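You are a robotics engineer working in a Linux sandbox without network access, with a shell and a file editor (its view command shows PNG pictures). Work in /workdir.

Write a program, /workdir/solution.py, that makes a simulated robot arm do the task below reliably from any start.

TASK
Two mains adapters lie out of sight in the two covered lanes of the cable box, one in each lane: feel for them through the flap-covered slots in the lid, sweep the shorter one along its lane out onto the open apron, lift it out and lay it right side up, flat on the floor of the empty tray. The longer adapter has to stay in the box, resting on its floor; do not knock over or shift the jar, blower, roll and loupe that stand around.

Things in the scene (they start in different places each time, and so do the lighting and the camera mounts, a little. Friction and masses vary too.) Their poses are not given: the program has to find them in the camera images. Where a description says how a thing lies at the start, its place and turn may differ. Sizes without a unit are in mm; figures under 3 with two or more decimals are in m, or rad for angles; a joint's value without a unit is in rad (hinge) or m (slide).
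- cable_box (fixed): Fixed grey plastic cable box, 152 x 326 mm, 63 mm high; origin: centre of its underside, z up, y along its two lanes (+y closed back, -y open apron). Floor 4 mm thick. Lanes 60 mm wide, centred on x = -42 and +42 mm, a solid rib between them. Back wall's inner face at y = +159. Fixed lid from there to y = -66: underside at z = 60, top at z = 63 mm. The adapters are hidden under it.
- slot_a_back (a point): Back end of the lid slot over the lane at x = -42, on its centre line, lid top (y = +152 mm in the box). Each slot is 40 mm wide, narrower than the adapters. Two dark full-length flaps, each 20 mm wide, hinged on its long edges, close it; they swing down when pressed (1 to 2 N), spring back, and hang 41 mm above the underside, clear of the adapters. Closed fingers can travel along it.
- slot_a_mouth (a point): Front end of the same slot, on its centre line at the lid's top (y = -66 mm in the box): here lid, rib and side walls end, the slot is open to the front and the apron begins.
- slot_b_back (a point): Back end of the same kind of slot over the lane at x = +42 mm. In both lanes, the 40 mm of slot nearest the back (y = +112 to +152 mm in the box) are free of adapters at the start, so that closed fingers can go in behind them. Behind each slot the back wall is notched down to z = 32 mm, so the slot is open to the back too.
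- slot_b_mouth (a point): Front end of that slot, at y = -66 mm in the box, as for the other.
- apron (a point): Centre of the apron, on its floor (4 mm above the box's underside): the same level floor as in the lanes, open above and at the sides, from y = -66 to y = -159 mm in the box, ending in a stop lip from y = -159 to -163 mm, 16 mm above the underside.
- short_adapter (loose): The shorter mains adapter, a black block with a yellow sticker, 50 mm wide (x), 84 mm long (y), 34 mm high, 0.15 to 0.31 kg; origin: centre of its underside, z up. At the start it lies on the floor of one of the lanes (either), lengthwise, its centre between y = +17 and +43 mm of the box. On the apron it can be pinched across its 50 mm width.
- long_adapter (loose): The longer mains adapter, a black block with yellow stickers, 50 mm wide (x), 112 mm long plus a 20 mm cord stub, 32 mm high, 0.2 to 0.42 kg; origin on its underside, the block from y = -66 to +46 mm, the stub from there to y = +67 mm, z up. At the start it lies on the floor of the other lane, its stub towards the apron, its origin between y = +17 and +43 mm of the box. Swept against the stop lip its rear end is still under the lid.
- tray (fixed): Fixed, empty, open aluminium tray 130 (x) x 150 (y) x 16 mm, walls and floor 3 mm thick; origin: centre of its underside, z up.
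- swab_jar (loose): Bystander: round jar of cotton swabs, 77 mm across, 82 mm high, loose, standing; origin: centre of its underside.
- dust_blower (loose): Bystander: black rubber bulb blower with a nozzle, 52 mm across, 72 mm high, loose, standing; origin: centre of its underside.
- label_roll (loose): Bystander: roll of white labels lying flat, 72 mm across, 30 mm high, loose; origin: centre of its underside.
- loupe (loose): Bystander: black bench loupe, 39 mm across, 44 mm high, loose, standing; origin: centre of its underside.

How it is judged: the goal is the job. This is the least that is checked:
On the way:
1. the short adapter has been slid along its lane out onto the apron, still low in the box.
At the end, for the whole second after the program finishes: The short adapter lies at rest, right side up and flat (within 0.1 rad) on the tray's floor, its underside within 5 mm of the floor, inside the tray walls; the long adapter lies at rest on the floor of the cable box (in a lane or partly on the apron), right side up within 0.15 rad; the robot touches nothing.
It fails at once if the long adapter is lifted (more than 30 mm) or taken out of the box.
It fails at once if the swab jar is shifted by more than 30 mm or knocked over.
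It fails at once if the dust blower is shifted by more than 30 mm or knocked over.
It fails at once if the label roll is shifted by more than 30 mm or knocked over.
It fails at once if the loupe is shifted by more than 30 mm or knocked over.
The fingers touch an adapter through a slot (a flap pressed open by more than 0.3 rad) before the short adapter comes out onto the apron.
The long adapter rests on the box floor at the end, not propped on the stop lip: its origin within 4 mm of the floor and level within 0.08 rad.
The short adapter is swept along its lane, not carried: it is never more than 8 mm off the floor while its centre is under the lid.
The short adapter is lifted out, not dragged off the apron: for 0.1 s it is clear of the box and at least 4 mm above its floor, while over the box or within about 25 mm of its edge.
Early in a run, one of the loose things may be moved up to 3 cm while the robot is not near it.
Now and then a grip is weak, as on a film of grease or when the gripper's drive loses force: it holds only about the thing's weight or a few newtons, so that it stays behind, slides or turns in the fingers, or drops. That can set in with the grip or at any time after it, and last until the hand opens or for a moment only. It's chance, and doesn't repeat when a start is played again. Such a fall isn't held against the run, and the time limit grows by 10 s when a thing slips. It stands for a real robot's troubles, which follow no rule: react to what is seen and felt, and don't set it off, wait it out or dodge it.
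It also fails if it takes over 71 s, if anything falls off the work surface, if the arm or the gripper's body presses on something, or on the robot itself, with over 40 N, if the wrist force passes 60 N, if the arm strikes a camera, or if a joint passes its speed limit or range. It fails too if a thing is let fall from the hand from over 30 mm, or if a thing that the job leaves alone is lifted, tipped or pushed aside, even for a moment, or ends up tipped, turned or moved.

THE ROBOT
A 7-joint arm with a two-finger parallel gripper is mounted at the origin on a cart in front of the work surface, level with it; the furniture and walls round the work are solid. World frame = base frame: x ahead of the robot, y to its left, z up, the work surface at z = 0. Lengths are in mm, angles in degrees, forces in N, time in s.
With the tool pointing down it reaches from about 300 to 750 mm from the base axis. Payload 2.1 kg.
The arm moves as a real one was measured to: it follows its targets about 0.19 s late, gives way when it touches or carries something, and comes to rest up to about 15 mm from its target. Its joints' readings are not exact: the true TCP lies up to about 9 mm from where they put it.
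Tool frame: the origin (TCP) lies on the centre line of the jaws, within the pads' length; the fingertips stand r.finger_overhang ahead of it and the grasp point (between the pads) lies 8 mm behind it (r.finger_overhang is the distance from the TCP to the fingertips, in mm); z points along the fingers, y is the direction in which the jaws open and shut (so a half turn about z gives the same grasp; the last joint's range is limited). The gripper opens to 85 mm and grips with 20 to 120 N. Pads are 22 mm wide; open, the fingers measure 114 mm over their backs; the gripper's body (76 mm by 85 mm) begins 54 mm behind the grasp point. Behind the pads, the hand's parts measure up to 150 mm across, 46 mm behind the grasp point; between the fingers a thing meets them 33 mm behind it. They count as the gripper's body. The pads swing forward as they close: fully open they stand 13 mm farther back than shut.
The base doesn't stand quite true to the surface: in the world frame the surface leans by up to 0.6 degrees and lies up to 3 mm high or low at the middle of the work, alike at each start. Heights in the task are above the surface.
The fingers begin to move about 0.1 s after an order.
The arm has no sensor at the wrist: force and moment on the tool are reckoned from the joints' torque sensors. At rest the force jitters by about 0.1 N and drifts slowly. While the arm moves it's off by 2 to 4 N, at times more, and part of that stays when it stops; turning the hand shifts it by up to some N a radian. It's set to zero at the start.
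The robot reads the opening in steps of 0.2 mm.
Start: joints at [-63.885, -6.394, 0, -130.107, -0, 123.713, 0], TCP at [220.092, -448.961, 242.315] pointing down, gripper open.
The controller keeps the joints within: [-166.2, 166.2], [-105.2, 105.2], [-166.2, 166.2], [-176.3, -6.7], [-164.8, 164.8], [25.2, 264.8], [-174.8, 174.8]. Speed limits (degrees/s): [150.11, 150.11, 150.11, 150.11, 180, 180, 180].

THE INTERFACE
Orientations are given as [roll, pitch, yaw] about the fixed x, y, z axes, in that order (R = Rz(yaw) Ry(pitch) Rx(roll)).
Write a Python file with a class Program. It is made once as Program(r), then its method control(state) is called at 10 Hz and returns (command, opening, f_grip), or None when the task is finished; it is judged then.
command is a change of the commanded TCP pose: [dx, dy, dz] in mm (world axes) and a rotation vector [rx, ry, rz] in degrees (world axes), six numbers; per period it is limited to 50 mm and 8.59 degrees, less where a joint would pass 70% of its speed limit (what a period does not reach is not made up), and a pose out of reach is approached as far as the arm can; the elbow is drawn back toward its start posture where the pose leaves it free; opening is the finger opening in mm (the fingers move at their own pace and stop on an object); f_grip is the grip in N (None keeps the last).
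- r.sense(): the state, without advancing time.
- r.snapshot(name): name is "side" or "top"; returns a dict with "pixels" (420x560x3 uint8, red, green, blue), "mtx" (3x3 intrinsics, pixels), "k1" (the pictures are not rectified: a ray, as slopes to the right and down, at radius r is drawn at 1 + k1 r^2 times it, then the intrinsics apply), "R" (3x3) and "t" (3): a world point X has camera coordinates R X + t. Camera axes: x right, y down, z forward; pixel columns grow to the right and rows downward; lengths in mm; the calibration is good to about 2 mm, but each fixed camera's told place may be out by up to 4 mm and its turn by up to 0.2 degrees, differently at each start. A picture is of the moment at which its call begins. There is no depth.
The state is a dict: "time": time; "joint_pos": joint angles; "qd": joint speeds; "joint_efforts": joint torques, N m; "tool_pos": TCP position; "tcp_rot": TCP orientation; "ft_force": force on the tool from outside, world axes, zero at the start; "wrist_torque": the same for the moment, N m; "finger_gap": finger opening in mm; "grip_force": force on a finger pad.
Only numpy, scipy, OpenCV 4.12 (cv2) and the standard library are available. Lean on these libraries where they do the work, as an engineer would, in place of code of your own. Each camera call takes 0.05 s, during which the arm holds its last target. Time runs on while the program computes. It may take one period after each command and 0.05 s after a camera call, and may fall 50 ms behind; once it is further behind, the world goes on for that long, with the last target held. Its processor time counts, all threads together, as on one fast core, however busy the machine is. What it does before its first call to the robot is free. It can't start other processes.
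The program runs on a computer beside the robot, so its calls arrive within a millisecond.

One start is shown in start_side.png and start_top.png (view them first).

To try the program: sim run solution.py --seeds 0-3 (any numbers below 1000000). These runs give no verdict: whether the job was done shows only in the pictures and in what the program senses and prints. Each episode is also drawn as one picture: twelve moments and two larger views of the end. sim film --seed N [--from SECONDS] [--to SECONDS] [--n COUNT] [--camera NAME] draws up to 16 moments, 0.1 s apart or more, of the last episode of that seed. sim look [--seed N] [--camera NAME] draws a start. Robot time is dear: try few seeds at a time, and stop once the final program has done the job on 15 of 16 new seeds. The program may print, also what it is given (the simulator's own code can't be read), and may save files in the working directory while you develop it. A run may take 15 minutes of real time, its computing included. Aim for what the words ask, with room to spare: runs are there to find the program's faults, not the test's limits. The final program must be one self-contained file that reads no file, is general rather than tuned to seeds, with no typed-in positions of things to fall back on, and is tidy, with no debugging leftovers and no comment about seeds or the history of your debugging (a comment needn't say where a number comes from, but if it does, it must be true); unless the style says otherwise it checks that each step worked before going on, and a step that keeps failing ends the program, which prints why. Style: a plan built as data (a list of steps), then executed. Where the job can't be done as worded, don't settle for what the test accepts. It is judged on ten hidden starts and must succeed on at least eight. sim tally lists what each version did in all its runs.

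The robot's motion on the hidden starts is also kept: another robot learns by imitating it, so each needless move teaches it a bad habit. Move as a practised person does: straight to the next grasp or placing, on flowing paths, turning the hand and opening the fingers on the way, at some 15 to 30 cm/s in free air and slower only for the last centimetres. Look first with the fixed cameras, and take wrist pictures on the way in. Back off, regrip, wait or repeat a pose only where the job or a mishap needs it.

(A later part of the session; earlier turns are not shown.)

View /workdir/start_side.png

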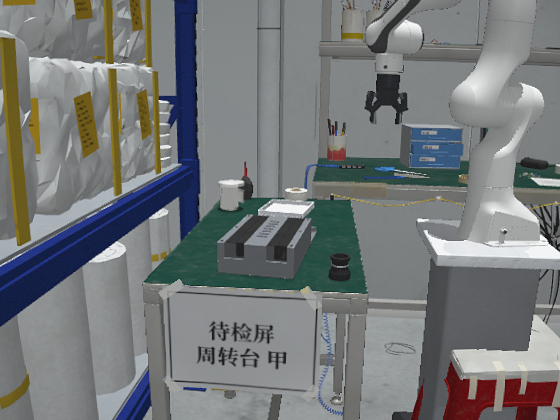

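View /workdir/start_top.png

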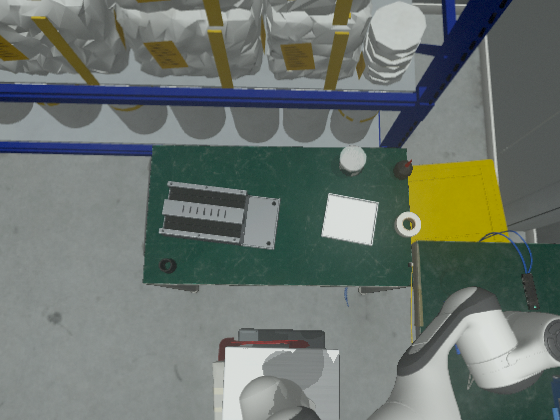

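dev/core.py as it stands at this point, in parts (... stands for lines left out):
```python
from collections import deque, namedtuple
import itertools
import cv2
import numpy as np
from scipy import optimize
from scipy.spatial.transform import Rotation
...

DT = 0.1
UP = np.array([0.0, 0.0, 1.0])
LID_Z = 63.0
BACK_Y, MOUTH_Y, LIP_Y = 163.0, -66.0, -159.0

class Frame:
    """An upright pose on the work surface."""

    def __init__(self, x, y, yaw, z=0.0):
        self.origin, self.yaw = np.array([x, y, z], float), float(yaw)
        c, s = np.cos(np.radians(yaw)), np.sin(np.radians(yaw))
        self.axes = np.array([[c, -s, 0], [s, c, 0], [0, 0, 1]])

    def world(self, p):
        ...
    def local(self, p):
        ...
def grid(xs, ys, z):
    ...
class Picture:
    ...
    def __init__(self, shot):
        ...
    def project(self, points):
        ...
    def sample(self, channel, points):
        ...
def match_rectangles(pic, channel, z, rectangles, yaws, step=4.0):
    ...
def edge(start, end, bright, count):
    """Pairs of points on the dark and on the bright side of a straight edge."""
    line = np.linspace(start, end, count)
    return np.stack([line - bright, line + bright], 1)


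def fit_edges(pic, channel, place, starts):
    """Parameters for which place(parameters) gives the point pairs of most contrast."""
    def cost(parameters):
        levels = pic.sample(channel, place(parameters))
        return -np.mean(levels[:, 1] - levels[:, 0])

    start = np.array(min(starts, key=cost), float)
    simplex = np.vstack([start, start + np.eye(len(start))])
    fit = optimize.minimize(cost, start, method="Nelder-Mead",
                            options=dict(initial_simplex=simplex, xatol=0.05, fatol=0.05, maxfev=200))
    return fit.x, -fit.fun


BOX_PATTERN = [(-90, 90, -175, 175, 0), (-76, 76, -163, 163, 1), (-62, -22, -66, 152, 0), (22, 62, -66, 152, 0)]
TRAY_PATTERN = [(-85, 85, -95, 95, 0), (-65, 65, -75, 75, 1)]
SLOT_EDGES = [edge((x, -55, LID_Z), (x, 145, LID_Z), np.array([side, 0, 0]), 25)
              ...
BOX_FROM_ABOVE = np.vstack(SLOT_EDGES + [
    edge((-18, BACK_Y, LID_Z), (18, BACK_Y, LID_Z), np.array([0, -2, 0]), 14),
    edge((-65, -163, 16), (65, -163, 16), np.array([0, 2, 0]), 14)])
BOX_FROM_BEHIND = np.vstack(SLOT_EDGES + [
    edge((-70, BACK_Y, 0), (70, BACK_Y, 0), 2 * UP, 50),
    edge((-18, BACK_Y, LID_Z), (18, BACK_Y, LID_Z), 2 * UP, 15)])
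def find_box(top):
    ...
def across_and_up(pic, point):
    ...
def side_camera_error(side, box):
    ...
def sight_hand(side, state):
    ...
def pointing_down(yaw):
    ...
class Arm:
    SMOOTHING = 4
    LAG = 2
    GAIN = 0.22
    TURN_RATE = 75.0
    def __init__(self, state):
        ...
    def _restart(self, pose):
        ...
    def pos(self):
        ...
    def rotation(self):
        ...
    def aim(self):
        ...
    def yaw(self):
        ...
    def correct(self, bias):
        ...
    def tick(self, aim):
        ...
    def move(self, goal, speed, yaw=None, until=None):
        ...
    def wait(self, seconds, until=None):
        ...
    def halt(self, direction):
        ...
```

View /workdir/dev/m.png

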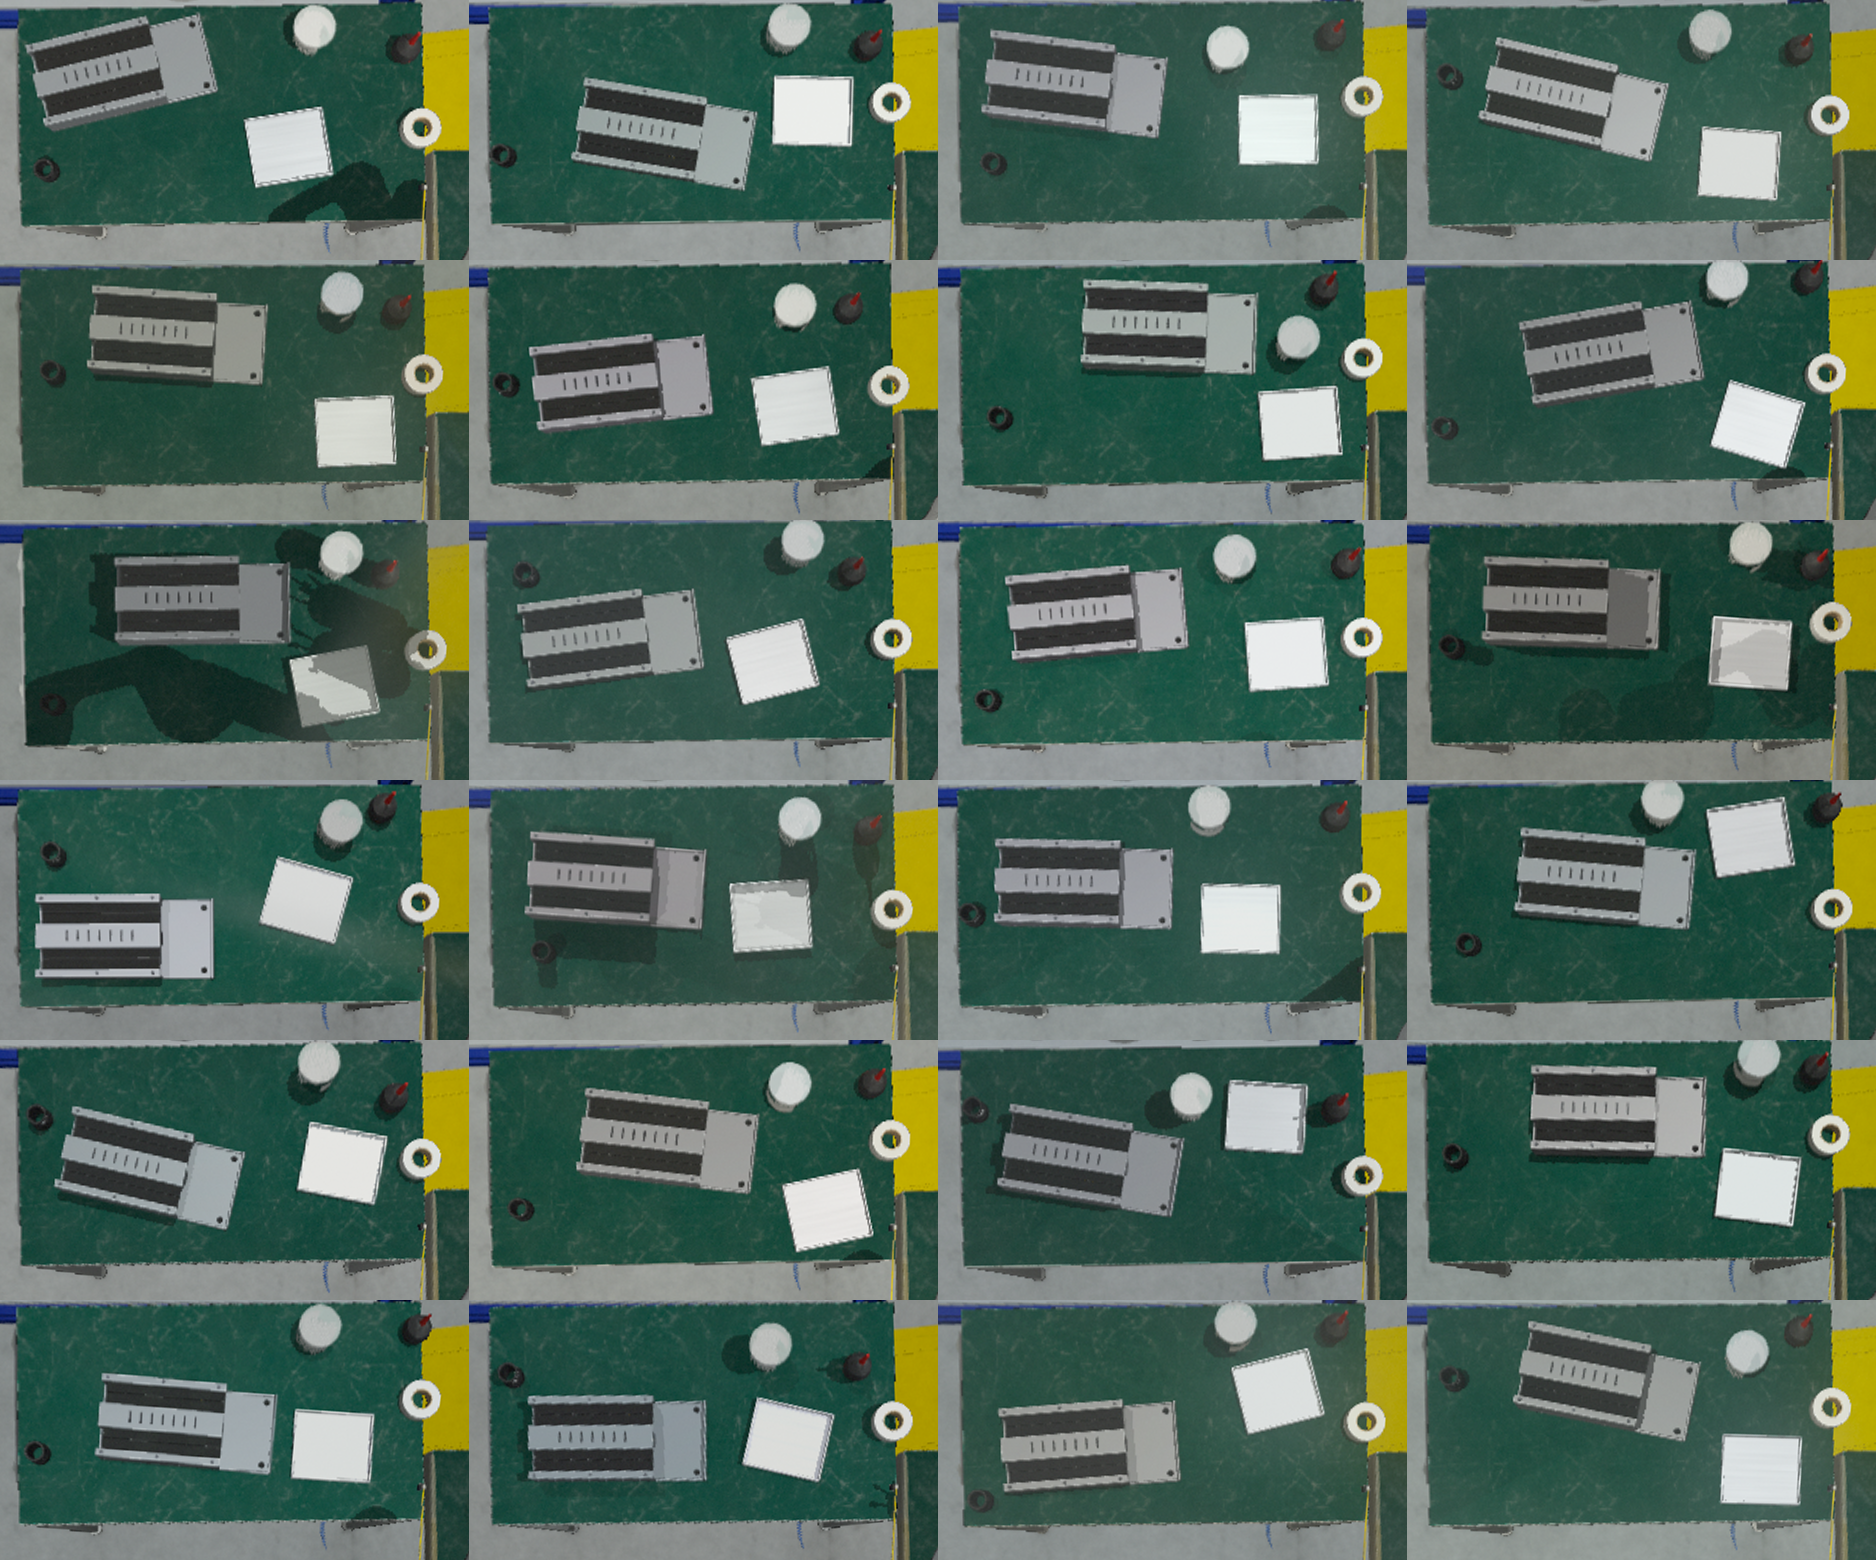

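```bash
cd /workdir; cat > solution.py <<'E'
"""Feel out the shorter of two hidden adapters, sweep it onto the apron and lay it in the tray.

Closed fingers go down a slot, jaws along the lane, and slide forward. The flaps that they hold open
show the adapter's front end, so the place at which the fingers move it gives its length. The touch
of the stop lip gives the length once more before anything is lifted.

Lengths are in mm, angles in degrees, forces in N. Places are in the world as the top camera sees it.
"""
import itertools
from collections import Counter, deque, namedtuple

import cv2
import numpy as np
from scipy import interpolate, optimize
from scipy.spatial.transform import Rotation

cv2.setNumThreads(1)

DT = 0.1
UP = np.array([0.0, 0.0, 1.0])

# The box, in its own frame, and the other things.
LANE_X = 42.0
BOX_HALF_WIDTH, LID_Z = 76.0, 63.0
BACK_Y, ENTRY_Y, MOUTH_Y, LIP_Y = 163.0, 132.0, -66.0, -159.0
SHORT_WIDTH, SHORT_LENGTH, SHORT_HEIGHT = 50.0, 84.0, 34.0
LONG_LENGTH, LONG_WITH_STUB = 112.0, 133.0
LENGTH_LIMIT = (SHORT_LENGTH + LONG_LENGTH) / 2
TRAY_INSIDE = np.array([62.0, 72.0])
JAR_RADIUS = 39.0

# The hand, and the heights of its TCP.
FINGER_THICKNESS = 8.5
KNUCKLE_OVERHANG, KNUCKLE_HALF_DEPTH = 33.0, 20.0
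PINCH_Z, SWEEP_Z, FLAP_FREE_Z, CARRY_Z, ABOVE_LID_Z, TRAVEL_Z = 26.0, 36.0, 58.0, 68.0, 92.0, 135.0
GRIP = 60.0


class Failure(Exception):
    """The job cannot go on."""


# ---------------------------------------------------------------- geometry

class Frame:
    """An upright pose on the work surface."""

    def __init__(self, x, y, yaw):
        self.origin, self.yaw = np.array([x, y, 0.0]), float(yaw)
        c, s = np.cos(np.radians(yaw)), np.sin(np.radians(yaw))
        self.axes = np.array([[c, -s, 0], [s, c, 0], [0, 0, 1]])

    def world(self, points):
        return np.asarray(points, float) @ self.axes.T + self.origin

    def local(self, points):
        return (np.asarray(points, float) - self.origin) @ self.axes

    def shifted(self, x, y):
        return Frame(*self.world([x, y, 0])[:2], self.yaw)


def grid(xs, ys, z):
    x, y = np.meshgrid(xs, ys, indexing="ij")
    return np.stack([x, y, np.full(x.shape, float(z))], -1)


def lattice(*values):
    return np.array(list(itertools.product(*values)), float)


def at_height(point, z):
    return np.array([point[0], point[1], z])


def outside_by(points, half_size):
    """Distance of points from a rectangle round the origin."""
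    return np.linalg.norm(np.maximum(np.abs(points[..., :2]) - half_size, 0), axis=-1)


def from_lid(box, points):
    """Distance of points from the covered part of the box, seen from above."""
    middle = [0, (BACK_Y + MOUTH_Y) / 2, 0]
    return outside_by(box.local(points) - middle, [BOX_HALF_WIDTH, (BACK_Y - MOUTH_Y) / 2])


SHORT_CORNERS = lattice((-1, 1), (-1, 1), (0,)) * [SHORT_WIDTH / 2, SHORT_LENGTH / 2, 0]


def knuckle_room(frame, opening, jar):
    """Room between the jar and a hand that straddles an adapter lying at frame."""
    return outside_by(frame.local(jar), [opening / 2 + KNUCKLE_OVERHANG, KNUCKLE_HALF_DEPTH]) - JAR_RADIUS


def carrying_route(start, end, box, jar):
    """Poses (x, y, yaw) of the shortest way, with at most one bend, that keeps off the jar and the lid."""
    share = np.linspace(0, 1, 9)[1:, None]

    def cost(route):
        poses = np.vstack([a + share * (b - a) for a, b in zip(route, route[1:])])
        frames = [Frame(*pose) for pose in poses]
        jar_room = outside_by(np.array([f.local(jar) for f in frames]), [40, 46]).min() - JAR_RADIUS
        lid_room = from_lid(box, np.array([f.world(SHORT_CORNERS) for f in frames])).min()
        length = np.linalg.norm(np.diff(route, axis=0)[:, :2], axis=1).sum()
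        return length + 20 * (max(0, 25 - jar_room) + max(0, 10 - lid_room))

    straight = np.array([start, end])
    if cost(straight) < np.linalg.norm((end - start)[:2]) + 40:
        return straight[1:]
    bends = (start + end) / 2 + lattice(range(-100, 101, 20), range(-100, 101, 20), (0,))
    return min([straight] + [np.array([start, bend, end]) for bend in bends], key=cost)[1:]


# ---------------------------------------------------------------- seeing

class Picture:
    """A camera picture whose colour channels can be read at world points."""

    def __init__(self, shot):
        self.mtx, self.k1, self.R, self.t = (shot[key] for key in ("mtx", "k1", "R", "t"))
        self.eye = -self.R.T @ self.t
        red, green, blue = cv2.split(shot["pixels"].astype(np.float32))
        self.white = np.minimum(np.minimum(red, green), blue)
        self.value = np.maximum(np.maximum(red, green), blue)
        self.green = green - red

    def project(self, points):
        camera = points @ self.R.T + self.t
        ray = camera[..., :2] / camera[..., 2:]
        ray = ray * (1 + self.k1 * (ray ** 2).sum(-1, keepdims=True))
        return ray * np.diag(self.mtx)[:2] + self.mtx[:2, 2]

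    def sample(self, channel, points):
        pixels = self.project(points).astype(np.float32)
        return cv2.remap(channel, pixels, None, cv2.INTER_LINEAR, borderMode=cv2.BORDER_REPLICATE)

    def across_and_up(self, point):
        """Two directions in which this camera, looking from the side, sees a point move."""
        across = np.cross(point - self.eye, UP)
        return np.array([across / np.linalg.norm(across), UP])


def match_rectangles(pic, channel, z, rectangles, yaws, step=4.0):
    """Contrast and pose of the best match for painted (x0, x1, y0, y1, level) rectangles at height z."""
    xs, ys = np.arange(200, 860, step), np.arange(-520, 520, step)
    plan = pic.sample(channel, grid(xs, ys, z))
    matches = []
    for yaw in yaws:
        shapes = [Frame(0, 0, yaw).world([[a, c, 0], [b, c, 0], [b, d, 0], [a, d, 0]])[:, :2] / step
                  for a, b, c, d, _ in rectangles]
        half = np.ceil(np.abs(np.vstack(shapes)).max(0)).astype(int)
        kernel = np.full(2 * half + 1, np.nan, np.float32)
        for shape, (*_, level) in zip(shapes, rectangles):
            cv2.fillConvexPoly(kernel, np.round((shape + half)[:, ::-1] * 16).astype(np.int32), level, shift=4)
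        kernel = np.nan_to_num(kernel - np.nanmean(kernel))
        scores = cv2.matchTemplate(plan, 2 * kernel / np.abs(kernel).sum(), cv2.TM_CCORR)
        _, score, _, (column, row) = cv2.minMaxLoc(scores)
        matches.append((score, (xs[row + half[0]], ys[column + half[1]], yaw)))
    return max(matches)


def edge(start, end, to_bright, count):
    """Pairs of points on the dark and on the bright side of a straight edge."""
    line = np.linspace(start, end, count)
    return np.stack([line - to_bright, line + to_bright], 1)


def fit_edges(pic, channel, place, guesses):
    """Contrast and parameters of the best fit of the point pairs place(parameters) to the picture."""
    def cost(parameters):
        dark, bright = pic.sample(channel, place(parameters)).T
        return np.mean(dark - bright)

    guess = min(guesses, key=cost)
    options = dict(initial_simplex=np.vstack([guess, guess + np.eye(len(guess))]),
                   xatol=0.05, fatol=0.05, maxfev=200)
    fit = optimize.minimize(cost, guess, method="Nelder-Mead", options=options)
    return -fit.fun, fit.x


BOX_PATTERN = [(-90, 90, -175, 175, 0), (-76, 76, -163, 163, 1), (-62, -22, -66, 152, 0), (22, 62, -66, 152, 0)]
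TRAY_PATTERN = [(-85, 85, -95, 95, 0), (-65, 65, -75, 75, 1)]
JAR_PATTERN = [(-55, 55, -55, 55, 0), (-37, 37, -18, 18, 1), (-18, 18, -37, 37, 1), (-29, 29, -29, 29, 1)]
SLOT_EDGES = [edge((x, -55, LID_Z), (x, 145, LID_Z), (side, 0, 0), 25)
              for x, side in ((-62, -2), (-22, 2), (22, -2), (62, 2))]
BOX_FROM_ABOVE = np.vstack(SLOT_EDGES + [edge((-18, BACK_Y, LID_Z), (18, BACK_Y, LID_Z), (0, -2, 0), 14),
                                         edge((-65, -163, 16), (65, -163, 16), (0, 2, 0), 14)])
BOX_FROM_BEHIND = np.vstack(SLOT_EDGES + [edge((-70, BACK_Y, 0), (70, BACK_Y, 0), 2 * UP, 50),
                                          edge((-18, BACK_Y, LID_Z), (18, BACK_Y, LID_Z), 2 * UP, 15)])


def find_box(top):
    _, rough = match_rectangles(top, top.white, LID_Z, BOX_PATTERN, range(-44, 45, 4))
    guesses = rough + lattice((-3, 0, 3), range(-4, 5, 2), range(-2, 3))
    contrast, pose = fit_edges(top, top.white, lambda p: Frame(*p).world(BOX_FROM_ABOVE), guesses)
    return Frame(*pose) if contrast > 30 else None


def find_tray(top):
    contrast, pose = match_rectangles(top, np.minimum(top.white, 150), 12, TRAY_PATTERN, range(-90, 90, 5))
    return Frame(*pose) if contrast > 55 else None


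def find_jar(top):
    solid = cv2.morphologyEx(top.white, cv2.MORPH_OPEN, cv2.getStructuringElement(cv2.MORPH_ELLIPSE, (13, 13)))
    contrast, pose = match_rectangles(top, solid, 78, JAR_PATTERN, [0])
    return at_height(pose, 0) if contrast > 50 else None


def black_level(top, box):
    """The brightness below which something is as black as the flaps and adapters, in this light."""
    flaps = box.world(grid([-50, -34, 34, 50], np.arange(-50, 145, 4), LID_Z))
    return np.median(top.sample(top.white, flaps)) + 24


def side_camera_shift(side, box):
    """How far the side camera sees the box from where the top camera does."""
    axes = side.across_and_up(box.world([0, ENTRY_Y, 0]))
    pairs = box.world(BOX_FROM_BEHIND)
    steps = range(-18, 19, 2)
    contrast, shift = fit_edges(side, side.white, lambda p: pairs + p @ axes, lattice(steps, steps))
    return shift @ axes if contrast > 12 else None


def hand_shift(side, tcp, rotation):
    """How far the side camera sees the gripper's black barrel from where the joints put it."""
    axis = -rotation.as_matrix()[:, 2]
    axes = side.across_and_up(tcp)
    across, towards_camera = axes[0], np.cross(axes[0], UP)
    flanks = [edge(tcp + 122 * axis + 37.5 * out, tcp + 155 * axis + 37.5 * out, 2 * out, 12)
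              for out in (across, -across)]
    rim = tcp + 162.4 * axis + 35.5 * towards_camera
    pairs = np.vstack(flanks + [edge(rim - 18 * across, rim + 18 * across, 2 * UP, 12)])
    steps = range(-20, 21, 2)
    contrast, shift = fit_edges(side, np.minimum(side.value, 100), lambda p: pairs + p @ axes,
                                lattice(steps, steps))
    return shift @ axes if contrast > 15 else None


def front_end(top, box, x, black):
    """The y in the box at which an adapter begins, seen between the open flaps of the slot at x."""
    ys = np.arange(LIP_Y + 10, 50)
    strip = top.sample(top.white, box.world(grid(x + np.arange(-7, 8), ys, 37)))
    dark = np.percentile(strip, 80, axis=0) < black
    runs = np.lib.stride_tricks.sliding_window_view(dark, 10).all(1)
    return ys[runs.argmax()] if runs.any() else None


def find_adapter(top, box, near, black):
    """Pose and width of the black block of the short adapter's length that lies nearest to a point."""
    step, z = 1.5, 21.0
    offsets = np.arange(-180, 180, step)
    points = grid(near[0] + offsets, near[1] + offsets, z)
    mask = (top.sample(top.white, points) < black) & (top.sample(top.green, points) < 9)
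    for height in (0, LID_Z):
        mask &= from_lid(box, top.eye + (points - top.eye) * (top.eye[2] - height) / (top.eye[2] - z)) > 3
    mask = cv2.morphologyEx(cv2.medianBlur(mask.astype(np.uint8), 5), cv2.MORPH_OPEN, np.ones((9, 9), np.uint8))
    blocks = []
    for contour in cv2.findContours(mask, cv2.RETR_EXTERNAL, cv2.CHAIN_APPROX_SIMPLE)[0]:
        corners = cv2.boxPoints(cv2.minAreaRect(contour))[:, ::-1] * step + points[0, 0, :2]
        across, along = sorted(np.diff(corners[:3], axis=0), key=np.linalg.norm)
        frame = Frame(*corners.mean(0), np.degrees(np.arctan2(along[1], along[0])) + 90)
        eye = frame.local(top.eye)
        flanks = SHORT_HEIGHT * np.abs(eye[:2]) / eye[2]
        width, length = np.linalg.norm([across, along], axis=1) + step - flanks
        if 28 < width < 66 and abs(length - SHORT_LENGTH) < 14:
            blocks.append((frame, width))
    return min(blocks, key=lambda block: np.linalg.norm(block[0].origin - near), default=None)


# ---------------------------------------------------------------- moving

def pointing_down(yaw):
    return Rotation.from_euler("xyz", [180, 0, yaw], degrees=True)


class Arm:
    """Leads the downward-pointing hand along straight legs, rounded by a moving average.

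    A pose is (x, y, z, yaw). Friction and load keep the arm off its targets, so the error is summed
    into a trim on the command. move and wait yield one command a period, and return whether their
    until condition cut them short.
    """
    SMOOTHING = 4
    LAG = 0.3
    GAIN = 0.25
    TURN_RATE = 75.0

    def __init__(self, state):
        self.forces = deque(maxlen=3)
        self.update(state)
        self.bias, self.trim, self.tilt_trim = np.zeros(3), np.zeros(3), np.zeros(3)
        self.sent_pos, self.sent_rotation = self.pos, self.rotation
        self.opening = self.gap
        self._rest_at(np.append(self.pos, state["tcp_rot"][2]))

    def update(self, state):
        self.state, self.gap = state, state["finger_gap"]
        self.rotation = Rotation.from_euler("xyz", state["tcp_rot"], degrees=True)
        self.forces.append(np.asarray(state["ft_force"]))

    @property
    def pos(self):
        return self.state["tool_pos"] + self.bias

    @property
    def aim(self):
        return self.aims[-1][:3]

    @property
    def yaw(self):
        return self.aims[-1][3]

    def set_bias(self, bias):
        """Take the true TCP to lie this far from where the joints put it."""
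        change = np.append(bias - self.bias, 0)
        self.past = deque([(time, pose + change) for time, pose in self.past], self.past.maxlen)
        self.bias = bias

    def nearest_yaw(self, yaw):
        """The half turn of yaw that is nearest to the hand's and well within the last joint's range."""
        bearing = np.degrees(np.arctan2(self.pos[1], self.pos[0]))
        turns = [turn for turn in yaw + 180 * np.arange(-3, 4) if abs(turn - bearing) < 135]
        return min(turns, key=lambda turn: abs(turn - self.yaw))

    def feels(self, direction, newtons):
        """A condition: the force along direction has grown by this much from now."""
        before = np.mean(self.forces, 0)
        return lambda: (self.forces[-1] - before) @ direction > newtons

    def move(self, goal, speed, yaw=None, until=lambda: False):
        start, end = self.aims[-1], np.append(goal, self.yaw if yaw is None else yaw)
        seconds = max(np.linalg.norm((end - start)[:3]) / speed, abs(end[3] - start[3]) / self.TURN_RATE)
        for aim in np.linspace(start, end, max(1, round(seconds / DT)) + 1)[1:]:
            if until():
                return True
            yield self._command(aim)
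        return until()

    def wait(self, seconds, until=lambda: False):
        for _ in range(round(seconds / DT)):
            if until():
                return True
            yield self._command(self.aims[-1])
        return until()

    def halt(self, direction):
        """Stop pressing on along direction."""
        self.trim = self.trim - direction * (self.trim @ direction)
        self._rest_at(np.append(self.aim + direction * ((self.pos - self.aim) @ direction), self.yaw))

    def _rest_at(self, pose):
        self.aims = deque([pose] * self.SMOOTHING, self.SMOOTHING)
        self.past = deque([(self.state["time"] - ago, pose) for ago in (1.0, DT)], 8)

    def _command(self, aim):
        now = self.state["time"]
        times, poses = zip(*self.past)
        due = interpolate.interp1d(times, poses, axis=0)(np.clip(now - self.LAG, times[0], times[-1]))
        self.trim = np.clip(self.trim + self.GAIN * (due[:3] - self.pos), -20, 20)
        tilt = (pointing_down(due[3]) * self.rotation.inv()).as_rotvec(degrees=True)
        self.tilt_trim = np.clip(self.tilt_trim + 0.1 * tilt, -3, 3)

        self.aims.append(aim)
        pose = np.mean(self.aims, 0)
        self.past.append((now, pose))
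        shift = pose[:3] - self.bias + self.trim - self.sent_pos
        shift *= min(1, 49 / max(np.linalg.norm(shift), 1))
        rotation = Rotation.from_rotvec(self.tilt_trim, degrees=True) * pointing_down(pose[3])
        turn = (rotation * self.sent_rotation.inv()).as_rotvec(degrees=True)
        self.sent_pos, self.sent_rotation = self.sent_pos + shift, rotation
        return np.append(shift, turn), self.opening, GRIP


# ---------------------------------------------------------------- the job

# A step's action returns nothing when the plan goes straight on, or else what it found,
# which `otherwise` maps to the step to go on with.
Step = namedtuple("Step", "action otherwise")

PLAN = [
    Step("survey", {"box, tray or jar not seen": "survey"}),
    Step("enter_slot", {"fingers did not get down the slot": "enter_slot"}),
    Step("feel_length", {"adapter is too long": "enter_slot"}),
    Step("sweep_out", {"adapter is too long": "enter_slot", "adapter sticks": "sweep_out"}),
    Step("pinch", {"fingers landed on something": "look_back", "adapter is not between the pads": "look_back"}),
    Step("carry", {"adapter slipped out": "look_back", "adapter ran into something": "set_down"}),
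    Step("set_down", {"adapter slipped out": "look_back", "no floor felt": "look_back"}),
    Step("look_back", {"adapter not seen": "look_back", "adapter is not in the tray": "pinch"}),
]
MAX_SETBACKS = 4


class Program:
    def __init__(self, r):
        self.r = r
        self.arm = Arm(r.sense())
        self.box = self.tray = self.jar = self.black = self.side_shift = None
        self.lane = None            # x in the box of the lane being worked on
        self.entry_y = ENTRY_Y
        self.lengths = {}           # lane: length of its adapter, as felt
        self.fronts = {}            # lane: y in the box of its adapter's front end
        self.adapter = None         # Frame of the short adapter once it is out of its lane
        self.hold = None            # Frame of the place on it where the hand holds it
        self.commands = self.execute(PLAN)

    def control(self, state):
        self.arm.update(state)
        try:
            return next(self.commands, None)
        except Failure as failure:
            print(f"Stopped: {failure}.")
            return None

    def execute(self, plan):
        actions = [step.action for step in plan]
        setbacks = Counter()
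        index = 0
        while index < len(plan):
            step = plan[index]
            finding = yield from getattr(self, step.action)()
            if finding is None:
                index += 1
                continue
            print(f"{self.arm.state['time']:.1f} s, {step.action}: {finding}")
            setbacks[step.action] += 1
            if setbacks[step.action] >= MAX_SETBACKS:
                raise Failure(f"{step.action} keeps failing, {finding}")
            index = actions.index(step.otherwise[finding])
        print("Done: the short adapter lies in the tray.")

    # ------------------------------------------------------------ steps

    def survey(self):
        """Find the box, the tray and the jar before moving."""
        top, side = self.picture("top"), self.picture("side")
        self.box, self.tray, self.jar = find_box(top), find_tray(top), find_jar(top)
        self.side_shift = side_camera_shift(side, self.box) if self.box else None
        if self.side_shift is None or self.tray is None or self.jar is None:
            yield from self.arm.wait(0.3)
            return "box, tray or jar not seen"
        self.black = black_level(top, self.box)
        self.lane = np.copysign(LANE_X, self.box.local(self.arm.pos)[0])

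    def enter_slot(self):
        """Take the closed fingers down through the flaps, behind the adapter."""
        arm = self.arm
        arm.opening = 0
        if arm.pos[2] > TRAVEL_Z:
            yield from arm.move(self.in_lane(self.entry_y - 45, TRAVEL_Z), 280, self.box.yaw)
            self.sight_hand()
        yield from arm.move(self.in_lane(self.entry_y, ABOVE_LID_Z + 8), 170)
        yield from arm.move(self.in_lane(self.entry_y, LID_Z + 21), 80)
        yield from arm.wait(1.2, lambda: abs(self.box.local(arm.pos)[0] - self.lane) < 4)
        landed = arm.feels(UP, 11)
        yield from arm.move(self.in_lane(self.entry_y, SWEEP_Z), 70, until=landed)
        yield from arm.wait(1.0, lambda: landed() or arm.pos[2] < SWEEP_Z + 9)
        if arm.pos[2] < SWEEP_Z + 9:
            return None
        arm.halt(UP)
        if arm.pos[2] < LID_Z:
            self.entry_y = ENTRY_Y + 12
            yield from self.leave_slot()
        else:
            yield from arm.move(at_height(arm.aim, ABOVE_LID_Z + 8), 100)
        yield from arm.wait(0.4)
        self.sight_hand()
        return "fingers did not get down the slot"

    def feel_length(self):
        """Slide up to where only the long adapter can be touched, and see whether it gave way."""
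        arm = self.arm
        front = None if self.lane in self.lengths else self.see_front_end()
        if front is None:
            return None
        check_y = front + SHORT_LENGTH + 10 + FINGER_THICKNESS
        stopped = arm.feels(self.box.axes[:, 1], 15)
        yield from arm.move(self.in_lane(min(check_y - 10, self.hand_y()), SWEEP_Z), 70, until=stopped)
        yield from arm.wait(1.0, lambda: stopped() or self.hand_y() < check_y)
        rear = self.hand_y() - FINGER_THICKNESS
        pushed_front = self.see_front_end()
        self.fronts[self.lane] = front if pushed_front is None else min(front, pushed_front)
        self.lengths[self.lane] = rear - self.fronts[self.lane]
        if self.lengths[self.lane] > LENGTH_LIMIT:
            return (yield from self.give_up_lane())

    def sweep_out(self):
        """Push the adapter along its lane until the stop lip is felt."""
        arm, backwards = self.arm, self.box.axes[:, 1]
        stop_y = LIP_Y + SHORT_LENGTH + FINGER_THICKNESS
        stopped = arm.feels(backwards, 12)
        yield from arm.move(self.in_lane(min(stop_y + 18, self.hand_y()), SWEEP_Z), 130, until=stopped)
        if not stopped():
            stopped = arm.feels(backwards, 6)
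            yield from arm.move(self.in_lane(stop_y - 45, SWEEP_Z), 45, until=stopped)
        if not stopped():
            raise Failure("no adapter came up against the stop lip")
        arm.halt(backwards)
        length = self.hand_y() - FINGER_THICKNESS - LIP_Y
        if length > LONG_WITH_STUB + 12:
            yield from arm.wait(0.4)
            return "adapter sticks"
        self.lengths[self.lane], self.fronts[self.lane] = length, LIP_Y
        if length > LENGTH_LIMIT:
            return (yield from self.give_up_lane())
        arm.set_bias(arm.bias + backwards * (SHORT_LENGTH - length))
        arm.halt(backwards)
        self.adapter = self.box.shifted(self.lane, LIP_Y + SHORT_LENGTH / 2)
        yield from self.leave_slot()

    def pinch(self):
        """Turn and open the hand on the way, straddle the adapter and close across its width."""
        arm = self.arm
        self.hold, opening = self.choose_hold()
        yield from arm.wait(0.6, lambda: arm.pos[2] > FLAP_FREE_Z + 8)
        above = at_height(self.hold.origin, ABOVE_LID_Z)
        yaw = arm.nearest_yaw(self.hold.yaw + 90)
        yield from arm.move((arm.aim + above) / 2, 200, (arm.yaw + yaw) / 2)
        arm.opening = opening
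        yield from arm.move(above, 200, yaw)
        yield from arm.move(at_height(above, PINCH_Z + 28), 130)
        yield from arm.wait(0.8, lambda: abs(self.hold.local(arm.pos)[0]) < 3)
        landed = arm.feels(UP, 8)
        yield from arm.move(at_height(above, PINCH_Z), 70, until=landed)
        yield from arm.wait(1.0, lambda: landed() or arm.pos[2] < PINCH_Z + 4)
        if landed():
            arm.halt(UP)
            if arm.pos[2] > PINCH_Z + 6:
                return "fingers landed on something"
        arm.opening = 0
        yield from arm.wait(1.0, lambda: arm.gap < SHORT_WIDTH + 4 and arm.state["grip_force"] > GRIP / 2)
        if abs(arm.gap - SHORT_WIDTH) > 6:
            return "adapter is not between the pads"

    def carry(self):
        """Lift the adapter clear of the lip and take it, low, to above the tray."""
        arm = self.arm
        place = self.choose_place()
        route = carrying_route(np.append(arm.aim[:2], arm.yaw - 90),
                               np.append(place.origin[:2], arm.nearest_yaw(place.yaw + 90) - 90), self.box, self.jar)
        yield from arm.move(at_height(arm.aim, CARRY_Z), 130, until=self.hand_is_empty)
        yield from arm.wait(1.0, lambda: self.hand_is_empty() or arm.pos[2] > PINCH_Z + 15)
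        for x, y, yaw in route:
            heading = at_height([x, y], CARRY_Z) - arm.aim
            heading /= max(np.linalg.norm(heading), 1)
            blocked = arm.feels(-heading, 12)
            if (yield from arm.move([x, y, CARRY_Z], 200, yaw + 90, lambda: self.hand_is_empty() or blocked())):
                arm.halt(heading)
                return "adapter slipped out" if self.hand_is_empty() else "adapter ran into something"

    def set_down(self):
        """Lower the adapter until the floor is felt."""
        arm = self.arm
        yield from arm.wait(0.8, lambda: self.hand_is_empty() or np.linalg.norm((arm.pos - arm.aim)[:2]) < 30)
        landed = arm.feels(UP, 6)

        def over():
            return self.hand_is_empty() or (landed() and arm.pos[2] < CARRY_Z - 2)

        yield from arm.move(at_height(arm.aim, PINCH_Z + 14), 90, until=over)
        felt = yield from arm.move(at_height(arm.aim, PINCH_Z - 35), 35, until=over)
        arm.halt(UP)
        if self.hand_is_empty():
            return "adapter slipped out"
        if not felt:
            return "no floor felt"

    def look_back(self):
        """Let go, withdraw out of the top camera's way and see where the adapter lies."""
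        arm = self.arm
        if arm.opening == 0:
            self.adapter = Frame(*arm.pos[:2], arm.yaw - 90)
            arm.opening = SHORT_WIDTH + 18
            yield from arm.wait(0.8, lambda: arm.gap > SHORT_WIDTH + 8)
        if arm.aim[2] < TRAVEL_Z - 1:
            yield from arm.move(at_height(arm.aim, TRAVEL_Z - 25), 170)
            aside = 165
        else:
            aside = 70
        yield from arm.move(at_height(arm.aim + aside * self.box.axes[:, 1], TRAVEL_Z), 250)
        yield from arm.wait(0.5)
        top = self.picture("top")
        seen = find_adapter(top, self.box, self.adapter.origin, self.black)
        if seen is None:
            return "adapter not seen"
        self.adapter, width = seen
        if width < (SHORT_WIDTH + SHORT_HEIGHT) / 2:
            raise Failure("the adapter has fallen on its side")
        if np.any(np.abs(self.tray.local(self.adapter.world(SHORT_CORNERS))[:, :2]) > TRAY_INSIDE - 3):
            self.follow_jar(top)
            return "adapter is not in the tray"

    # ------------------------------------------------------------ parts of steps

    def leave_slot(self):
        """Back out on a ramp: the flaps wedge fingers that are pulled straight up."""
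        arm = self.arm
        y = self.box.local(arm.aim)[1]
        yield from arm.move(self.in_lane(y + 10, arm.aim[2] + 2), 100)
        yield from arm.move(self.in_lane(y + 55, FLAP_FREE_Z), 100)
        yield from arm.move(self.in_lane(y + 65, ABOVE_LID_Z), 120)

    def give_up_lane(self):
        self.arm.halt(self.box.axes[:, 1])
        yield from self.leave_slot()
        yield from self.arm.wait(0.8, lambda: self.arm.pos[2] > FLAP_FREE_Z + 8)
        self.lane, self.entry_y = -self.lane, ENTRY_Y
        return "adapter is too long"

    def choose_hold(self):
        """The most central hold and widest opening that keep the hand off the jar and the long adapter."""
        beside_long = self.fronts.get(-self.lane, 0) < MOUTH_Y - 25
        options = [(self.adapter.shifted(0, along), opening) for along in (0, 10, -10)
                   for opening in ((68, 64) if beside_long else (80, 72, 66))]
        return max(options, key=lambda option: min(10, knuckle_room(*option, self.jar)))

    def choose_place(self):
        """Where the hand goes to lay the adapter as near to the tray's middle as the jar allows."""
        spots = sorted(lattice((0, -15, 15), (0, -12, 12)), key=np.linalg.norm)
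        return max((self.tray.shifted(*spot) for spot in spots),
                   key=lambda place: min(15, knuckle_room(place, SHORT_WIDTH + 18, self.jar)))

    def picture(self, camera):
        picture = Picture(self.r.snapshot(camera))
        self.arm.update(self.r.sense())
        return picture

    def sight_hand(self):
        """Correct the hand's place against the box, both as the side camera sees them."""
        tcp, rotation = self.arm.state["tool_pos"], self.arm.rotation
        shift = hand_shift(self.picture("side"), tcp, rotation)
        if shift is not None:
            self.arm.set_bias(shift - self.side_shift)

    def see_front_end(self):
        x = self.box.local(self.arm.pos)[0]
        top = self.picture("top")
        self.follow_jar(top)
        return front_end(top, self.box, x, self.black)

    def follow_jar(self, top):
        jar = find_jar(top)
        if jar is not None and np.linalg.norm(jar - self.jar) < 45:
            self.jar = jar

    def in_lane(self, y, z):
        return self.box.world([self.lane, y, z])

    def hand_y(self):
        return self.box.local(self.arm.pos)[1]

    def hand_is_empty(self):
        return self.arm.gap < SHORT_WIDTH - 8
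E
cat > dev/mk.sh <<'E'
#!/bin/bash
# builds dev/logged.py: the solution plus logging
cp /workdir/solution.py /workdir/dev/logged.py
cat >> /workdir/dev/logged.py <<'P'

import pickle,os
np.set_printoptions(precision=1,suppress=True)
_P=Program
class _R:
    def __init__(s,r): s.r=r; s.shots=[]
    def sense(s): return s.r.sense()
    def snapshot(s,n):
        st=s.r.sense(); sh=s.r.snapshot(n); s.shots.append((n,st,sh)); return sh
class Program(_P):
    def __init__(s,r):
        s.log=[]; s.cur=''; super().__init__(_R(r))
        for st in PLAN:
            def w(f=getattr(s,st.action),n=st.action):
                s.cur=n; out=yield from f()
                if n in('feel_length','sweep_out'): print('  ',n,{int(k):round(float(v),1) for k,v in s.lengths.items()},{int(k):float(v) for k,v in s.fronts.items()},'bias',s.arm.bias@s.box.axes)
                if n=='pinch': print('   pinch gap %.1f'%s.arm.gap,s.hold.local(s.arm.pos),'jar',s.box.local(s.jar))
                if n=='set_down': print('   down',s.tray.local(s.arm.pos))
                if n=='look_back': print('   seen',s.tray.local(s.adapter.origin),round((s.adapter.yaw-s.tray.yaw+90)%180-90))
                return out
            setattr(s,st.action,w)
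    def control(s,st):
        d=super().control(st); s.hook(st)
        s.log.append((s.cur,st,s.arm.pos.copy(),s.arm.past[-1][1].copy(),s.arm.trim.copy(),d))
        if d is None:
            k='%d_%d'%tuple(s.box.origin[:2]); print('   log',k)
            pickle.dump(((*s.box.origin[:2],s.box.yaw),s.log,s.r.shots),open('/workdir/dev/log_%s.pkl'%k,'wb'))
        return d
    def hook(s,st): pass
P
E
cat > dev/show.py <<'E'
import sys,pickle; sys.path.insert(0,'/workdir')
from solution import *
np.set_printoptions(precision=1,suppress=True,linewidth=200,floatmode='fixed')
pose,log,shots=pickle.load(open(f'/workdir/dev/log_{sys.argv[1]}.pkl','rb')); B=Frame(*pose)
a,b=(float(sys.argv[2]),float(sys.argv[3])) if len(sys.argv)>2 else (0,99)
for n,st,pos,ref,trim,d in log:
    if a<=st['time']<=b: print('%.2f'%st['time'],n[:6],B.local(pos),'ref',B.local(ref[:3]),'F',st['ft_force']@B.axes,'gap %.0f %.0f yaw %.0f'%(st['finger_gap'],st['grip_force'],st['tcp_rot'][2]-B.yaw))
E
python3 - <<'E'
import sys,pickle,time; sys.path.insert(0,'/workdir')
from solution import *
np.set_printoptions(precision=0,suppress=True,linewidth=200)
ims=[]
for i in range(36):
    d=pickle.load(open(f'/workdir/dev/cap_{i}.pkl','rb')); top,side=Picture(d['top']),Picture(d['side'])
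    t=time.time();B=find_box(top);T=find_tray(top);J=find_jar(top);e=side_camera_shift(side,B);t=time.time()-t
    t2=time.time();R=[carrying_route(np.r_[B.world([x,-117,0])[:2],B.yaw],np.r_[T.origin[:2],T.yaw],B,J) for x in(-42,42)];t2=time.time()-t2
    print(i,T.origin,T.yaw,J,round(t,2),round(t2,3),[len(r) for r in R],round(knuckle_room(B.shifted(42,-117),80,J)),round(knuckle_room(T,68,J)))
    im=cv2.resize(d['top']['pixels'][130:300,130:440],None,fx=1,fy=1).copy(); o=np.array([130,130])
    cv2.polylines(im,[(top.project(T.world([[65,75,16],[-65,75,16],[-65,-75,16],[65,-75,16]]))-o).round().astype('i4')],1,(255,0,0))
    cv2.circle(im,(top.project(J+78*UP)-o).round().astype(int),14,(255,0,0))
    for x,r in zip((-42,42),R): cv2.polylines(im,[(top.project(np.c_[np.vstack([B.world([x,-117,0]),r])[:,:2],np.full(len(r)+1,50)])-o).round().astype('i4')],0,(255,255,0))
    ims.append(im)
cv2.imwrite('/workdir/dev/m.png',np.vstack([np.hstack(ims[i:i+6]) for i in range(0,36,6)])[...,::-1])
for k in range(3):
  pose,log,shots=pickle.load(open(f'/workdir/dev/e2_{k}.pkl','rb')); B=Frame(*pose); bl=black_level(Picture(shots[0][3]),B)
  print([(n,front_end(Picture(t),B,42*np.sign(B.local(st['tool_pos'])[0]),bl),find_jar(Picture(t))) for n,c,st,t in shots[2:] if c=='top'])
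E
```

View /workdir/dev/m.png

```text
0 [448. -92.   0.] 15.0 [ 696. -212.    0.] 0.09 0.001 [1, 1] 243 175
1 [ 420. -208.    0.] -10.0 [ 672. -188.    0.] 0.08 0.0 [1, 1] 118 144
2 [ 456. -152.    0.] -5.0 [ 680. -120.    0.] 0.08 0.0 [1, 1] 77 118
3 [ 496. -136.    0.] 10.0 [640. -88.   0.] 0.08 0.0 [1, 1] 113 44
4 [ 532. -140.    0.] 15.0 [ 684. -168.    0.] 0.08 0.0 [1, 1] 171 47
5 [ 504. -216.    0.] -5.0 [ 664. -108.    0.] 0.08 0.021 [1, 2] 33 92
6 [ 448. -136.    0.] -10.0 [ 640. -100.    0.] 0.08 0.023 [1, 2] 67 87
7 [ 432. -196.    0.] 5.0 [ 652. -184.    0.] 0.08 0.022 [1, 2] 57 114
8 [ 536. -200.    0.] -5.0 [ 664. -176.    0.] 0.08 0.0 [1, 1] 171 21
9 [ 532. -192.    0.] -5.0 [ 684. -176.    0.] 0.08 0.0 [1, 1] 173 45
10 [ 440. -196.    0.] 0.0 [ 660. -196.    0.] 0.08 0.0 [1, 1] 123 114
11 [ 576. -212.    0.] 5.0 [672. -16.   0.] 0.08 0.0 [1, 1] 46 134
12 [ 468. -104.    0.] 10.0 [ 672. -144.    0.] 0.07 0.0 [1, 1] 180 99
13 [ 536. -208.    0.] 0.0 [ 676. -156.    0.] 0.07 0.0 [1, 1] 84 41
14 [ 500. -204.    0.] 0.0 [ 640. -100.    0.] 0.07 0.021 [1, 2] 95 72
15 [ 436. -188.    0.] -5.0 [ 664. -124.    0.] 0.08 0.0 [1, 1] 55 128
16 [ 420. -232.    0.] 0.0 [ 660. -196.    0.] 0.07 0.0 [1, 1] 119 135
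17 [ 468. -176.    0.] 10.0 [ 640. -168.    0.] 0.07 0.0 [1, 1] 156 65
18 [ 436. -244.    0.] 5.0 [ 584. -228.    0.] 0.07 0.041 [2, 2] 56 43
19 [ 432. -224.    0.] -15.0 [ 688. -156.    0.] 0.07 0.021 [1, 2] 51 158
20 [ 432. -192.    0.] 10.0 [ 664. -192.    0.] 0.07 0.0 [1, 1] 74 124
21 [ 476. -132.    0.] 15.0 [ 688. -180.    0.] 0.08 0.0 [1, 1] 194 110
22 [ 492. -216.    0.] 5.0 [ 660. -112.    0.] 0.07 0.021 [1, 2] 83 90
23 [ 492. -208.    0.] -5.0 [ 680. -196.    0.] 0.08 0.0 [1, 1] 146 81
24 [ 516. -136.    0.] -15.0 [ 648. -192.    0.] 0.08 0.0 [1, 1] 234 36
25 [ 488. -128.    0.] 5.0 [ 652. -172.    0.] 0.08 0.0 [1, 1] 151 61
26 [ 484. -132.    0.] 0.0 [672. -68.   0.] 0.08 0.0 [1, 1] 55 90
27 [ 636. -208.    0.] 10.0 [688. -36.   0.] 0.08 0.022 [1, 2] -9 102
28 [ 512. -204.    0.] -10.0 [ 680. -152.    0.] 0.08 0.0 [1, 1] 141 69
29 [ 424. -236.    0.] 10.0 [ 644. -156.    0.] 0.08 0.022 [1, 2] 32 126
30 [ 600. -180.    0.] -5.0 [624. -32.   0.] 0.08 0.043 [2, 2] -4 91
31 [ 468. -220.    0.] -5.0 [ 692. -212.    0.] 0.08 0.0 [1, 1] 76 117
32 [ 468. -188.    0.] -5.0 [ 672. -152.    0.] 0.08 0.0 [1, 1] 74 98
33 [ 480. -164.    0.] -10.0 [ 644. -124.    0.] 0.08 0.0 [1, 1] 115 61
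34 [ 572. -200.    0.] 15.0 [ 684. -116.    0.] 0.08 0.0 [1, 1] 129 32
35 [ 424. -228.    0.] 0.0 [ 632. -192.    0.] 0.08 0.022 [1, 2] 64 103
[('in', np.float64(-36.0), array([ 684., -168.,    0.])), ('pushed', np.float64(-79.0), array([ 684., -168.,    0.])), ('in', np.float64(-14.0), array([ 684., -168.,    0.])), ('pushed', np.float64(-50.0), array([ 684., -168.,    0.]))]
[('in', np.float64(-4.0), array([ 652., -184.,    0.])), ('pushed', np.float64(-46.0), array([ 652., -184.,    0.])), ('in', np.float64(-31.0), array([ 652., -184.,    0.])), ('pushed', np.float64(-82.0), array([ 652., -184.,    0.]))]
[('in', np.float64(-4.0), array([672., -16.,   0.])), ('pushed', np.float64(-50.0), array([672., -16.,   0.])), ('in', np.float64(-36.0), array([672., -16.,   0.])), ('pushed', np.float64(-73.0), array([676., -16.,   0.]))]
```

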